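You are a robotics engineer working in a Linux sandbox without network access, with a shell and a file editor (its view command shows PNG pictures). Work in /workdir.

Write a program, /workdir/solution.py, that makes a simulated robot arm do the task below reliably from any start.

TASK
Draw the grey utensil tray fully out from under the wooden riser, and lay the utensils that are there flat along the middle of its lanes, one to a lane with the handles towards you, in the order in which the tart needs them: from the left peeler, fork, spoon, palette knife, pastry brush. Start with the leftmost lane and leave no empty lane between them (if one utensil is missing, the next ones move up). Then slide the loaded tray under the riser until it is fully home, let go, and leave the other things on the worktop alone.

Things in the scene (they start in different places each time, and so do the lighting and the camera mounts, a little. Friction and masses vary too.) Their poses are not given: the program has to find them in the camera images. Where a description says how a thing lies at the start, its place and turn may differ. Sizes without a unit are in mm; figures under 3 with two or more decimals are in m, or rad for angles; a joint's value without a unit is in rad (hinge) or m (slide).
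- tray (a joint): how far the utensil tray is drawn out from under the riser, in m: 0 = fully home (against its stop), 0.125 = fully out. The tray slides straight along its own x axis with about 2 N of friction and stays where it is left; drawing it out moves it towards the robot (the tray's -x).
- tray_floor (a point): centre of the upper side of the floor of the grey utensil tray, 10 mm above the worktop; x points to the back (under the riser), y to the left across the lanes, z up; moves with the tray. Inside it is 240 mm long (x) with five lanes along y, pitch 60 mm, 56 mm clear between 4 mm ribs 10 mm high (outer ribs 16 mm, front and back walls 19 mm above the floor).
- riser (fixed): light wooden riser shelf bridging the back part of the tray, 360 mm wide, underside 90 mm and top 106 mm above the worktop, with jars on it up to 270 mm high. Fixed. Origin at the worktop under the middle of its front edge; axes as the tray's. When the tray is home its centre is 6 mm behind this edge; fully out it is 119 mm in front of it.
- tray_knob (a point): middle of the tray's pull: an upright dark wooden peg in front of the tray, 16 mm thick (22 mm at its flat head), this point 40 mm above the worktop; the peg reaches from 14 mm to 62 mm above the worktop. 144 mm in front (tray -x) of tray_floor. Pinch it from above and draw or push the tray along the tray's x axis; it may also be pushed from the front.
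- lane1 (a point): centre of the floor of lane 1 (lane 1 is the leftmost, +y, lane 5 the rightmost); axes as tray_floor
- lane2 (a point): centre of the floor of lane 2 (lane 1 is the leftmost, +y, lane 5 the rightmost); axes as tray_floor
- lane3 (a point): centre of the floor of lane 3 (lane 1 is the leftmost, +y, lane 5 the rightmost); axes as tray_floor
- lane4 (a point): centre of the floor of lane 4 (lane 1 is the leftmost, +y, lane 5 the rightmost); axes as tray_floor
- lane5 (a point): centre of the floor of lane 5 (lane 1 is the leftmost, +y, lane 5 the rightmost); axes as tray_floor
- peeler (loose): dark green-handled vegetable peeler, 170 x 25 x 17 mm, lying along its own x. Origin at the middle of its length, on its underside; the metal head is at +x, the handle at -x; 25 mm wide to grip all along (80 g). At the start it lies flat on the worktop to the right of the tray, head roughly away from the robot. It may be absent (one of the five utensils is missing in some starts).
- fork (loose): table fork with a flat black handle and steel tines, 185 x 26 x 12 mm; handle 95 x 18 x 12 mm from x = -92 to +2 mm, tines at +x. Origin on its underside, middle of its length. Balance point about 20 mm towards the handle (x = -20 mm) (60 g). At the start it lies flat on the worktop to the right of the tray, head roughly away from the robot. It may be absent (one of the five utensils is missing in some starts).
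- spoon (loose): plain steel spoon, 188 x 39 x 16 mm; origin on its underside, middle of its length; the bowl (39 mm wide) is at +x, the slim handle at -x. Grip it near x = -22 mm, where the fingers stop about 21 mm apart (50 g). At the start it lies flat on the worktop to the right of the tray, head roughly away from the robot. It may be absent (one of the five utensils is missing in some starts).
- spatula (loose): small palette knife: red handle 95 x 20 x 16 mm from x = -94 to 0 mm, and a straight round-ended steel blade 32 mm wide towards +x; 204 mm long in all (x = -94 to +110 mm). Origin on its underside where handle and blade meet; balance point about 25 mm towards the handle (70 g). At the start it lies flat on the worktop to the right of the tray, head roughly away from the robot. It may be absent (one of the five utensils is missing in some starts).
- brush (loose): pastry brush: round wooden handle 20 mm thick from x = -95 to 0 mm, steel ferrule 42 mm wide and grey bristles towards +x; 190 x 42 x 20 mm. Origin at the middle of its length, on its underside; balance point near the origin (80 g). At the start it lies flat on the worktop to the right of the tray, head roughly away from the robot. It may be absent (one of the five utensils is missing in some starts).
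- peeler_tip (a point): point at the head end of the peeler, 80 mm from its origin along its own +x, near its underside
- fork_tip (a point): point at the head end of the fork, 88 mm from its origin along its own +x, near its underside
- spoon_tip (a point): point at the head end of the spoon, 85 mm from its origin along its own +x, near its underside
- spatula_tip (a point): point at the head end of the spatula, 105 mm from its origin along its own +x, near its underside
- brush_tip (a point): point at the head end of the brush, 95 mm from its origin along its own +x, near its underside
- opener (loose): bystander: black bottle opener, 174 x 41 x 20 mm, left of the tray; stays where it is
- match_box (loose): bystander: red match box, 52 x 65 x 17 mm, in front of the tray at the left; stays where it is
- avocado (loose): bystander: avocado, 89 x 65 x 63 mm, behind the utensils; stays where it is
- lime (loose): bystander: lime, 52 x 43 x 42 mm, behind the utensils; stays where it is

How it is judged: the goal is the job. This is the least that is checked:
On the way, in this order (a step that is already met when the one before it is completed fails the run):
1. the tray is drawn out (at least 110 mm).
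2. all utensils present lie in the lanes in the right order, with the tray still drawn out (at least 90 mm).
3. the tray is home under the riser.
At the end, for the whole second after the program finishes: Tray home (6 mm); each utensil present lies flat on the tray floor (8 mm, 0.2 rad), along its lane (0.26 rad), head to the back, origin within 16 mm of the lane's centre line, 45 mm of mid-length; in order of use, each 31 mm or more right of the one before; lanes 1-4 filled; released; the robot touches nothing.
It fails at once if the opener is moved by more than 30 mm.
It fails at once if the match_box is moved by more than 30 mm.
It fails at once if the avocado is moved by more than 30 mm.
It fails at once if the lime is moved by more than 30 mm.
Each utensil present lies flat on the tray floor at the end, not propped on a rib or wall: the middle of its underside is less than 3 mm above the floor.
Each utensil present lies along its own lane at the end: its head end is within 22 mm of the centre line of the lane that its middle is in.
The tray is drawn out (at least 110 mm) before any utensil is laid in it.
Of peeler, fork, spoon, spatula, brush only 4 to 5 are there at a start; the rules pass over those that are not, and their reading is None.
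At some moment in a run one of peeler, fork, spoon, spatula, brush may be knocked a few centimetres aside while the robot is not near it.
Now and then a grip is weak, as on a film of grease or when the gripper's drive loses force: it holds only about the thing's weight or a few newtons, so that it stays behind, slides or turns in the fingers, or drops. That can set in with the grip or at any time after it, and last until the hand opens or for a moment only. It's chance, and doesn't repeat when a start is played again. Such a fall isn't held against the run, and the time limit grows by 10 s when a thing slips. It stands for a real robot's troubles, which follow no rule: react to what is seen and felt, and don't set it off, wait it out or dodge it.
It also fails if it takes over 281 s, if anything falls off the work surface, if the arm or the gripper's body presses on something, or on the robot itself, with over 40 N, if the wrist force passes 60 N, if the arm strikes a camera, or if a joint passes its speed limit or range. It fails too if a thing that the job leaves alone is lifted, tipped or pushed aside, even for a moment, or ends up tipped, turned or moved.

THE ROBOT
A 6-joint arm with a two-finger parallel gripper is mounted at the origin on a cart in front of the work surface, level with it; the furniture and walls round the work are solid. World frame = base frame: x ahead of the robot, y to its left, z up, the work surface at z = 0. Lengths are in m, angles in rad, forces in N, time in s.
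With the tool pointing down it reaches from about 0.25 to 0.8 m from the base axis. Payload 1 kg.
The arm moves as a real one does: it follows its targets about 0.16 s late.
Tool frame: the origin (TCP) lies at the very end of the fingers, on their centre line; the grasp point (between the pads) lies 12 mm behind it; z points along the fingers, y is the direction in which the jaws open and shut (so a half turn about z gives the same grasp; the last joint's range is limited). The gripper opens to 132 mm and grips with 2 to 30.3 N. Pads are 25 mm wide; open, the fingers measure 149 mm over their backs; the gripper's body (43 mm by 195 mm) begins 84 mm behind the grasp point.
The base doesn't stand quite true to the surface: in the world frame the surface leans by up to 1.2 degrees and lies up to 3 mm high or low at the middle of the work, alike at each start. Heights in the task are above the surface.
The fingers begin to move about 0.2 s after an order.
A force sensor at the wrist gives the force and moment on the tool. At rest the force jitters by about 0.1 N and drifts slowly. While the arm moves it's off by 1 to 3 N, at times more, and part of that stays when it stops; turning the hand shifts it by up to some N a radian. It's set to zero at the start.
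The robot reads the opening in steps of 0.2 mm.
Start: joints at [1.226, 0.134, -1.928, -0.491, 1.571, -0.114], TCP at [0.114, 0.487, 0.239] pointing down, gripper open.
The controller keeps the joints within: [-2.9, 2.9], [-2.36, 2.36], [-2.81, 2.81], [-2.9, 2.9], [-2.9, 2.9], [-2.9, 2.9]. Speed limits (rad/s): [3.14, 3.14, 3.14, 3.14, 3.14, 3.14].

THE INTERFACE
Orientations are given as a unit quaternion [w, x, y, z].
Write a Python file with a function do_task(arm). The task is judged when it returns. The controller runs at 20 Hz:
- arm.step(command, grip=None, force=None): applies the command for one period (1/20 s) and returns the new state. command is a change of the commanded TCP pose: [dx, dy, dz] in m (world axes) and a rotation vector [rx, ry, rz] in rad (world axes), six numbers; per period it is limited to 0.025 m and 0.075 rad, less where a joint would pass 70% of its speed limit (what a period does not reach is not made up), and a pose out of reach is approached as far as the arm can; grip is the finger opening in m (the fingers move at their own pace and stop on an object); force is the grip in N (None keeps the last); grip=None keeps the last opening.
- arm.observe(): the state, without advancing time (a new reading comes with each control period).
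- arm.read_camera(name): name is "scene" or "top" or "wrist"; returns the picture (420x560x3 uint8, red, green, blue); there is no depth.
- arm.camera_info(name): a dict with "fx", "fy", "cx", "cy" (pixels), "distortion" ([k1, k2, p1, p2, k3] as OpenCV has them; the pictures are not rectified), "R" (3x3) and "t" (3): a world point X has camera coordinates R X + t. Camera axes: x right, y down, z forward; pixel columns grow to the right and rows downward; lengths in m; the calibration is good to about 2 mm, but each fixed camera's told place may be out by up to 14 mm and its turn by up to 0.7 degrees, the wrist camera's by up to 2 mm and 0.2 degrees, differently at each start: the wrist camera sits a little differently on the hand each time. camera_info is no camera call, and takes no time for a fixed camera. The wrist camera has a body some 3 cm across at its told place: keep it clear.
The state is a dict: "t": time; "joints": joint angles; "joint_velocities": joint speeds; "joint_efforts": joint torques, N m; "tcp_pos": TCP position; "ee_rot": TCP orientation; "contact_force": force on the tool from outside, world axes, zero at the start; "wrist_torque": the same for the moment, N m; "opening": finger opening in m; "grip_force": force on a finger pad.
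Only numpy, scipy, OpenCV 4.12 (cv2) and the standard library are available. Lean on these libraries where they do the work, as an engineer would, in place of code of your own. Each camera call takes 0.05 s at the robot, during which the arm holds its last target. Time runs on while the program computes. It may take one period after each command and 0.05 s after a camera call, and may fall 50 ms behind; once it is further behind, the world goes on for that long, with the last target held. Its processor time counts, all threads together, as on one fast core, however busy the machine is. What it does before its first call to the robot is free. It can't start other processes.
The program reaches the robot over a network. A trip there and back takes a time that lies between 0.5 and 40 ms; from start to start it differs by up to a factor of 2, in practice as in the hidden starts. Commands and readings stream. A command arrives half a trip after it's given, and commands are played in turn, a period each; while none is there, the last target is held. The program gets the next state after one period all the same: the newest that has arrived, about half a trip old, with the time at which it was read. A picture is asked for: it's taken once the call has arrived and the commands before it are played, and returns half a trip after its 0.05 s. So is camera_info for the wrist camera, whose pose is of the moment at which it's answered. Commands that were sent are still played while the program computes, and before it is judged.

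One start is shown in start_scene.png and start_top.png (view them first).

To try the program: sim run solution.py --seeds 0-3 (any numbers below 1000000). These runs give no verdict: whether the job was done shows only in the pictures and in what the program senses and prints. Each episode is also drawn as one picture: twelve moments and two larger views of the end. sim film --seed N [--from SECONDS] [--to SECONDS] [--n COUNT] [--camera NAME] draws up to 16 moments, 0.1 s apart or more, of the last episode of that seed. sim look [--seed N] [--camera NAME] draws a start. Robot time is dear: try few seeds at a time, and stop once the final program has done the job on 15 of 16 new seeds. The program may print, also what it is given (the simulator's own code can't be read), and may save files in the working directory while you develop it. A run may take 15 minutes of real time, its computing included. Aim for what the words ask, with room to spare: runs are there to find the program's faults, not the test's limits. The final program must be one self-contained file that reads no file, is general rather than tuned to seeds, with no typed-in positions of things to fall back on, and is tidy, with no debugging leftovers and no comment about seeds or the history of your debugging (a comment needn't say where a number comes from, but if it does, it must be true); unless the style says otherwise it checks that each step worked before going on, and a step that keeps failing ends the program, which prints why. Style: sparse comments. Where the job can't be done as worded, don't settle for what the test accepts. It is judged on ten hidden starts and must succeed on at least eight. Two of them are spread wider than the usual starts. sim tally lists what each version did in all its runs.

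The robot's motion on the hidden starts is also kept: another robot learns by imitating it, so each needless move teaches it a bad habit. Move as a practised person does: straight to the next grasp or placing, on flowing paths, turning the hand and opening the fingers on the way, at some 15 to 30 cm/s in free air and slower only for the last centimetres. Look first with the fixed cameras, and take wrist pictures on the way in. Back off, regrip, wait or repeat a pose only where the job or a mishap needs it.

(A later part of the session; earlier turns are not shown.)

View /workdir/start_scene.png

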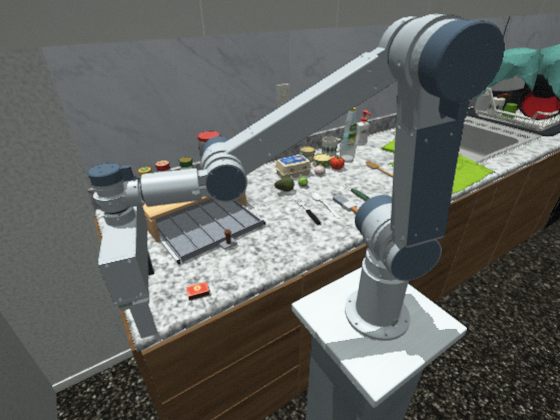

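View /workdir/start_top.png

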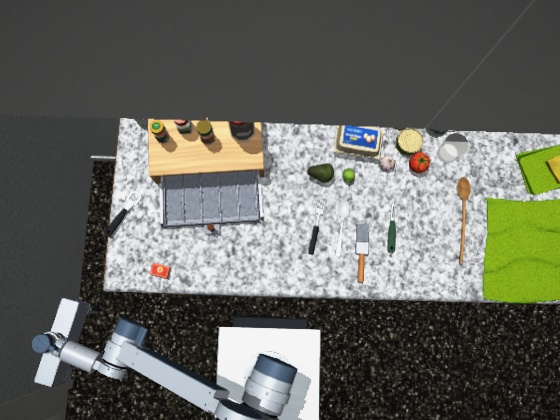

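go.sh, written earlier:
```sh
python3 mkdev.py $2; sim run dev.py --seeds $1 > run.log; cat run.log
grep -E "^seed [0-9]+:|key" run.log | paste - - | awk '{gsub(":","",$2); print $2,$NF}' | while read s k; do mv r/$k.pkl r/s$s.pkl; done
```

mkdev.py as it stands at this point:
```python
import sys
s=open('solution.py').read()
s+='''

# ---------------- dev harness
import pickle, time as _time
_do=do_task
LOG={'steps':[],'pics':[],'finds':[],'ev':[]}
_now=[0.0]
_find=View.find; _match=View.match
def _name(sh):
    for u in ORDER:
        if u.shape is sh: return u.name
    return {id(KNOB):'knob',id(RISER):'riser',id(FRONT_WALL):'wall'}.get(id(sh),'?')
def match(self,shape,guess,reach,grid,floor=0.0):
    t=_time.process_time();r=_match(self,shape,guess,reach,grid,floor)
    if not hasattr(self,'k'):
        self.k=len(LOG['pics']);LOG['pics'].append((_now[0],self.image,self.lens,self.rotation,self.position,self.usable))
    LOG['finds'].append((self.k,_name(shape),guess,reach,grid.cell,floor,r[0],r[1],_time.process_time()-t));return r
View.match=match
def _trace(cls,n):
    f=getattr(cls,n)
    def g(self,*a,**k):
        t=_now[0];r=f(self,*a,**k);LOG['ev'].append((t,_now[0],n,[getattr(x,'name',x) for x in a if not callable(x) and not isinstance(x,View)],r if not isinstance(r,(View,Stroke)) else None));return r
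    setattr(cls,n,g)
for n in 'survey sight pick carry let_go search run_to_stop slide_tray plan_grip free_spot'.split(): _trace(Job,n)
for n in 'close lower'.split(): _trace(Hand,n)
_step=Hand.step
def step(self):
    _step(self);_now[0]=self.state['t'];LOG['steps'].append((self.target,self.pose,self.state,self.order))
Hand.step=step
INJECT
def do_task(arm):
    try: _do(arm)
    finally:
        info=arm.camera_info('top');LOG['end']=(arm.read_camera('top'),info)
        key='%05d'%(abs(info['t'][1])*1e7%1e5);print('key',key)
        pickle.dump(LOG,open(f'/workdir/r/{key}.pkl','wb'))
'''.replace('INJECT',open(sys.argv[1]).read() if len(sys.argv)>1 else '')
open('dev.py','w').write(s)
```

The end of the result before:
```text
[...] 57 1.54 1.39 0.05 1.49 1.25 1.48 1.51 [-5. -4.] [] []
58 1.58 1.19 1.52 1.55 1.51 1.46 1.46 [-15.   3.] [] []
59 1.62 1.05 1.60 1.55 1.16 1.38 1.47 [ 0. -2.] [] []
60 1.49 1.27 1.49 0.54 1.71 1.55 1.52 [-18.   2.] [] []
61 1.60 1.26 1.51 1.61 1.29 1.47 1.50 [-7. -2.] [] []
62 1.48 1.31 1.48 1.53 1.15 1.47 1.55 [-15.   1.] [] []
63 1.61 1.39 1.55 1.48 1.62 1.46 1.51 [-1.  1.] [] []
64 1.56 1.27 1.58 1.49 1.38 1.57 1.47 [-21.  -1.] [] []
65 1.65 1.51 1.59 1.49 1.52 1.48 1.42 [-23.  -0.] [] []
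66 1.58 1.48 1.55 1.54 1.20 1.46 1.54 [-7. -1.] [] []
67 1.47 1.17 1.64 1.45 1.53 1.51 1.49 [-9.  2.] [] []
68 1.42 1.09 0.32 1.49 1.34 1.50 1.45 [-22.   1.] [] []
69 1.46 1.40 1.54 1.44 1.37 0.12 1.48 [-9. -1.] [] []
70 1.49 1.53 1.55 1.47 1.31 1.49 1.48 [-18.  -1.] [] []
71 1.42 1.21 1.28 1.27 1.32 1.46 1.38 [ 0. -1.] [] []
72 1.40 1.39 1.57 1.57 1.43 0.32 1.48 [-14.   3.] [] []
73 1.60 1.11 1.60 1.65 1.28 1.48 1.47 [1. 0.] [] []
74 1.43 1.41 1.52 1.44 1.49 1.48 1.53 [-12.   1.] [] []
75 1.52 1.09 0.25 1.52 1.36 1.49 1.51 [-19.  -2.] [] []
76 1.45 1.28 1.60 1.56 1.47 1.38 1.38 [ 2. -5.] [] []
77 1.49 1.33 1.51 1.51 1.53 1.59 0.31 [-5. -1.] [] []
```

```bash
cd /workdir; python3 - <<'E'
s=open('mkdev.py').read()
s=s.replace("_step=Hand.step","""_lw=Job.lies_well
def lw(self,item,target):
    r=_lw(self,item,target);e=relative(self.poses[item],target)
    if abs(e[1])<.04: LOG.setdefault('lw',[]).append((item.name[:3],np.round(e*1e3).astype(int).tolist(),bool(r)))
    return r
Job.lies_well=lw
_step=Hand.step""")
open('mkdev.py','w').write(s)
E
cat > sm.py <<'E'
import sys,pickle,numpy as np,cv2
ims=[]
for sd in sys.argv[1:]:
    L=pickle.load(open(f'r/s{sd}.pkl','rb'))
    sc={}
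    for k,n,g,re,c,fl,p,s,t in L['finds']:
        if L['pics'][k][2]['fx']<450 and (c==.001 or re[1]==.004): sc[n[:3]]=min(sc.get(n[:3],9),round(s,2))
    print(sd,' '.join(f'{a}{b}{"" if c else "!"}' for a,b,c in L.get('lw',[])),'|',sc,'| guard',[round(e[1],1) for e in L['ev'] if e[2]=='lower' and e[4]])
    w=[p for p in L['pics'] if p[2]['fx']<450]
    a=cv2.resize(w[-3][1],(400,300),interpolation=cv2.INTER_AREA);b=cv2.resize(w[-1][1],(400,300),interpolation=cv2.INTER_AREA);cv2.putText(a,sd,(5,290),0,.8,(255,0,255),2);ims+=[a,b]
while len(ims)%4: ims.append(ims[0]*0)
cv2.imwrite('a.png',np.vstack([np.hstack(ims[i:i+4]) for i in range(0,len(ims),4)])[...,::-1])
E
sed -i 's/; cat run.log/; grep -vE "drawn|key|printed" run.log | sed "s,peaks.*limit):,,"/' go.sh
bash go.sh 30-37; python3 sm.py 30 31 32 33 34 35 36 37
```

View /workdir/a.png

```text
seed 30: ran (42.62 s, 0.68 s of it while the program computed)
   {'wrist_N': 25.14, 'joint_speed': 0.24}
seed 31: ran (51.5 s, 0.88 s of it while the program computed)
   {'wrist_N': 25.4, 'joint_speed': 0.31}
seed 32: ran (51.03 s, 0.83 s of it while the program computed)
   {'wrist_N': 21.92, 'joint_speed': 0.28}
seed 33: ran (43.04 s, 0.77 s of it while the program computed)
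   {'wrist_N': 21.88, 'joint_speed': 0.26}
seed 34: ran (43.66 s, 0.75 s of it while the program computed)
   {'wrist_N': 20.33, 'joint_speed': 0.31}
seed 35: ran (42.39 s, 0.94 s of it while the program computed)
   {'wrist_N': 23.36, 'joint_speed': 0.37}
seed 36: ran (43.31 s, 0.73 s of it while the program computed)
   {'wrist_N': 22.53, 'joint_speed': 0.27}
seed 37: ran (43.05 s, 0.72 s of it while the program computed)
   {'wrist_N': 26.15, 'joint_speed': 0.25}
8 run
30 pee[-2, 0, -8] for[0, 0, -1] spo[0, -1, -3] pas[-1, -1, -8] | {'kno': 1.49, 'wal': 0.86, 'pee': 1.63, 'for': 1.61, 'spo': 1.37, 'pas': 1.55} | guard []
31 pee[-7, 0, -8] for[0, 0, 0] spo[0, 0, -1] pal[-2, 0, 1] pas[-2, 0, -6] | {'kno': 1.43, 'wal': 0.88, 'pee': 1.65, 'for': 1.67, 'spo': 1.31, 'pal': 1.6, 'pas': 1.6} | guard []
32 pee[-4, 0, -3] for[-1, 0, 4] spo[0, 0, -3] pal[-11, 0, -1] pas[-1, 0, 8] | {'kno': 1.52, 'wal': 0.86, 'pee': 1.65, 'for': 1.58, 'spo': 1.31, 'pal': 1.48, 'pas': 1.49} | guard []
33 for[-1, 0, 6] spo[0, 0, -2] pal[-2, 0, 2] pas[-6, -1, -4] | {'kno': 1.54, 'wal': 0.86, 'for': 1.57, 'spo': 1.52, 'pal': 1.55, 'pas': 1.54} | guard []
34 for[0, 0, 0] spo[0, 0, -2] pal[-5, 0, 6] pas[1, 0, -4] | {'kno': 1.48, 'wal': 0.87, 'for': 1.67, 'spo': 1.48, 'pal': 1.64, 'pas': 1.58} | guard []
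35 pee[-1, 0, 6] for[-1, 0, 6] spo[0, 0, -2] pas[-1, 0, 10] | {'kno': 1.49, 'wal': 0.84, 'pee': 1.6, 'for': 1.29, 'spo': 0.99, 'pas': 1.43} | guard []
36 pee[0, 0, 3] for[0, 0, 1] spo[2, 0, 7] pas[4, 0, 1] | {'kno': 1.46, 'wal': 0.87, 'pee': 1.63, 'for': 1.61, 'spo': 1.26, 'pas': 1.52} | guard [29.5]
37 pee[0, 0, -5] spo[0, 0, 0] pal[0, 0, 16] pas[2, 0, 0] | {'kno': 1.44, 'wal': 0.88, 'pee': 1.63, 'spo': 1.18, 'pal': 1.61, 'pas': 1.53} | guard []
```

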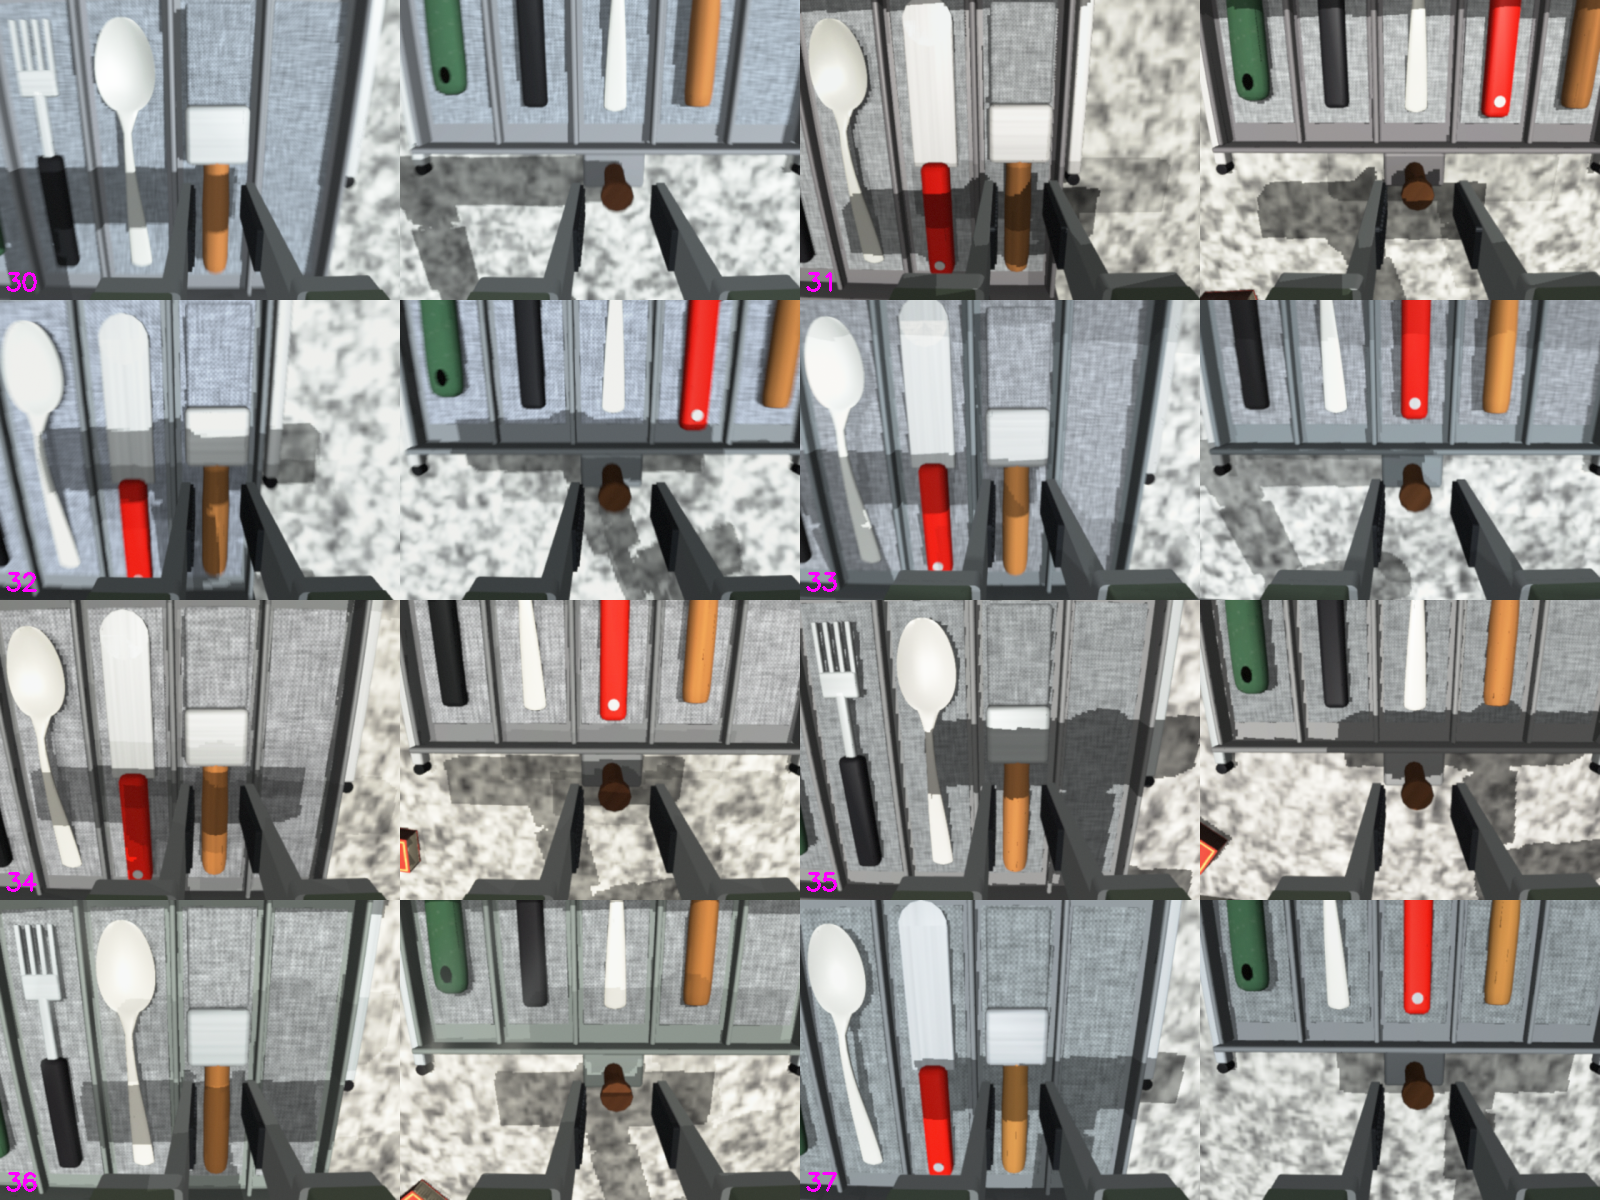

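```bash
cd /workdir; for s in 31 32 33; do python3 an.py $s f | grep -E "pee|pal|pas" | grep -E " 0.00[12] "; echo; done; python3 an.py 32 p 30 40; cat > pl.py <<'E'
import sys,pickle,numpy as np,cv2
L=pickle.load(open(f'r/s{sys.argv[1]}.pkl','rb'));S=L['steps']
t=np.array([s[2]['t'] for s in S]);P=np.array([s[1] for s in S]);T=np.array([s[0] for s in S]);v=np.linalg.norm(np.diff(P[:,:3],axis=0),axis=1)/np.diff(t);vc=np.linalg.norm(np.diff(T[:,:3],axis=0),axis=1)/.05
im=np.full((900,1800,3),255,np.uint8)
def pl(x,y,c): cv2.polylines(im,[np.c_[x,y].astype(np.int32)],False,c,1,cv2.LINE_AA)
for r in (0,1):
    m=(t[1:]>r*26)&(t[1:]<r*26+26);x=(t[1:][m]-r*26)*69;b=290+300*r
    pl(x,b-v[m]*800,(255,0,0));pl(x,b-vc[m]*800,(200,200,200));pl(x,b-P[1:,2][m]*1500,(0,0,255));pl([0,1800],[b,b],(0,0,0))
pl(900-P[:,1]*1600,890-P[:,2]*1600,(0,120,0))
cv2.imwrite('b.png',im)
E
python3 pl.py 32
```

View /workdir/a.png

View /workdir/b.png

```text
4 7.96 wr peeler 0.002 1.55 [ 0.4236 -0.0264  0.2138] [ -5.3   0.8 -14.7] 9ms
4 7.96 wr peeler 0.001 1.70 [ 0.424  -0.0266  0.2154] [ 0.3 -0.2  1.6] 15ms
5 10.99 wr peeler 0.002 1.52 [0.5063 0.2295 0.0657] [ 7.   0.5 26.1] 11ms
5 10.99 wr peeler 0.001 1.65 [0.5033 0.2298 0.0357] [ -3.    0.5 -30. ] 15ms
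7 12.91 wr peeler 0.002 1.71 [ 0.5166  0.3224 -0.0206] [-6.6 -0.1 -8.4] 15ms
7 12.91 wr peeler 0.001 1.77 [ 0.5162  0.3224 -0.0201] [-0.3  0.   0.5] 15ms
16 33.13 wr palette knife 0.002 1.51 [ 0.4348 -0.155   0.1608] [-4.5 -0.4 -0.5] 14ms
16 33.13 wr palette knife 0.001 1.60 [ 0.4354 -0.1537  0.1762] [ 0.8  1.2 15.4] 17ms
17 35.97 wr palette knife 0.002 1.59 [0.489  0.0504 0.0348] [-1.9 -0.1 -4.3] 17ms
17 35.97 wr palette knife 0.001 1.68 [0.4885 0.0507 0.0434] [-0.5  0.3  8.6] 15ms
19 37.88 wr palette knife 0.002 1.72 [ 0.5116  0.1423 -0.0108] [-1.9 -0.2  1.3] 15ms
19 37.88 wr palette knife 0.001 1.77 [ 0.5118  0.1425 -0.0111] [ 0.1  0.2 -0.3] 11ms
20 39.96 wr pastry brush 0.002 1.50 [ 0.5463 -0.3084 -0.0943] [-5.8 -0.2 13.7] 15ms
20 39.96 wr pastry brush 0.001 1.61 [ 0.5456 -0.3074 -0.0854] [-0.8  0.9  8.9] 15ms
21 43.09 wr pastry brush 0.002 1.57 [ 0.5112 -0.0127 -0.0287] [ -0.3  -0.7 -10.8] 23ms
21 43.09 wr pastry brush 0.001 1.73 [ 0.5114 -0.0124 -0.0262] [0.2 0.3 2.5] 19ms
22 45.02 wr pastry brush 0.002 1.47 [ 0.5194  0.0822 -0.0252] [ -0.9  -0.2 -13.1] 11ms
22 45.02 wr pastry brush 0.001 1.60 [ 0.5187  0.0824 -0.0178] [-0.7  0.2  7.4] 19ms
23 46.10 wr pastry brush 0.002 1.83 [ 0.5222  0.0805 -0.0478] [  3.5  -1.8 -30. ] 3ms
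23 46.10 wr peeler 0.002 1.84 [ 0.5201  0.3218 -0.0174] [ 3.9 -0.6  2.7] 3ms
23 46.10 wr palette knife 0.002 1.78 [ 0.5159  0.1421 -0.0131] [ 4.2 -0.3 -2.1] 3ms

4 9.01 wr peeler 0.002 1.58 [ 0.4685 -0.4248  0.0898] [ -2.3  -1.6 -25.5] 15ms
4 9.01 wr peeler 0.001 1.65 [ 0.4681 -0.4249  0.0915] [-0.4 -0.1  1.7] 15ms
5 13.38 wr peeler 0.002 1.54 [ 0.483   0.2188 -0.0311] [ 5.2  0.5 28.7] 15ms
5 13.38 wr peeler 0.001 1.72 [ 0.4799  0.2188 -0.0545] [ -3.   -0.1 -23.4] 13ms
7 15.26 wr peeler 0.002 1.73 [ 0.4796  0.3128 -0.0592] [-4.3 -0.1 -5. ] 12ms
7 15.26 wr peeler 0.001 1.79 [ 0.4796  0.3129 -0.0575] [-0.   0.1  1.7] 13ms
16 32.05 wr palette knife 0.002 1.46 [ 0.3557 -0.4775 -0.1896] [ -1.7  -1.3 -29.8] 14ms
16 32.05 wr palette knife 0.001 1.55 [ 0.356  -0.4774 -0.1829] [0.2 0.2 6.7] 19ms
17 35.97 wr palette knife 0.002 1.52 [ 0.4581  0.0369 -0.051 ] [ 7.3  0.3 30.4] 18ms
17 35.97 wr palette knife 0.001 1.48 [ 0.4587  0.0357 -0.0654] [  0.6  -1.1 -14.4] 19ms
19 37.85 wr palette knife 0.002 1.69 [ 0.4543  0.1339 -0.0525] [-12.4  -0.1   1.7] 13ms
19 37.85 wr palette knife 0.001 1.71 [ 0.4559  0.1339 -0.0547] [ 1.6  0.1 -2.2] 15ms
20 39.77 wr pastry brush 0.002 1.48 [ 0.4596 -0.2829 -0.2746] [ -3.3  -2.5 -25.4] 15ms
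20 39.77 wr pastry brush 0.001 1.51 [ 0.4598 -0.2832 -0.2828] [ 0.3 -0.2 -8.3] 22ms
21 42.73 wr pastry brush 0.002 1.48 [ 0.4546 -0.026  -0.013 ] [-2.4 -2.2 52. ] 16ms
21 42.73 wr pastry brush 0.001 1.49 [ 0.4551 -0.0258 -0.0318] [  0.5   0.2 -18.8] 19ms
22 44.65 wr pastry brush 0.002 1.49 [ 0.4693  0.0727 -0.0568] [-1.6 -0.4 -2.6] 17ms
22 44.65 wr pastry brush 0.001 1.61 [ 0.4698  0.0734 -0.0461] [ 0.5  0.8 10.7] 18ms
23 45.72 wr pastry brush 0.002 1.78 [ 0.4738  0.0718 -0.0761] [  4.   -1.4 -30. ] 3ms
23 45.72 wr peeler 0.002 1.83 [ 0.4838  0.3126 -0.0875] [  4.2  -0.  -30. ] 3ms
23 45.72 wr palette knife 0.002 1.79 [ 0.4581  0.1336 -0.0534] [ 2.2 -0.1  1.3] 3ms

12 24.54 wr palette knife 0.002 1.50 [ 0.4344 -0.1128  0.0331] [-2.8  2.2 46.4] 11ms
12 24.54 wr palette knife 0.001 1.60 [ 0.4345 -0.114   0.0103] [  0.1  -1.2 -22.8] 19ms
13 27.38 wr palette knife 0.002 1.61 [ 0.5051  0.0836 -0.0257] [-0.1 -1.1 32.2] 19ms
13 27.38 wr palette knife 0.001 1.55 [ 0.5042  0.0838 -0.0351] [-0.9  0.2 -9.4] 20ms
15 29.27 wr palette knife 0.002 1.78 [ 0.5306  0.1706 -0.0756] [-2.2 -0.1  2.9] 17ms
15 29.27 wr palette knife 0.001 1.78 [ 0.5307  0.1706 -0.0761] [ 0.1 -0.  -0.5] 23ms
16 31.45 wr pastry brush 0.002 1.47 [ 0.3778 -0.2817  0.055 ] [-2.   0.7 -0.8] 14ms
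16 31.45 wr pastry brush 0.001 1.54 [ 0.3782 -0.2812  0.0619] [0.4 0.5 6.9] 20ms
17 34.68 wr pastry brush 0.002 1.50 [ 0.5025  0.0192 -0.058 ] [ 1.8 -0.4 -4.4] 15ms
17 34.68 wr pastry brush 0.001 1.60 [ 0.5012  0.0193 -0.0589] [-1.3  0.  -0.9] 19ms
18 36.62 wr pastry brush 0.002 1.58 [ 0.5295  0.1098 -0.0794] [-6.  -0.7 -0.9] 19ms
18 36.62 wr pastry brush 0.001 1.62 [ 0.5296  0.1099 -0.0825] [ 0.1  0.1 -3.1] 19ms
19 37.60 wr pastry brush 0.002 1.63 [ 0.5334  0.1095 -0.0832] [ 3.8 -0.1 -0.7] 6ms
19 37.60 wr palette knife 0.002 1.72 [ 0.5348  0.1685 -0.1061] [  4.3  -1.8 -30. ] 4ms
```

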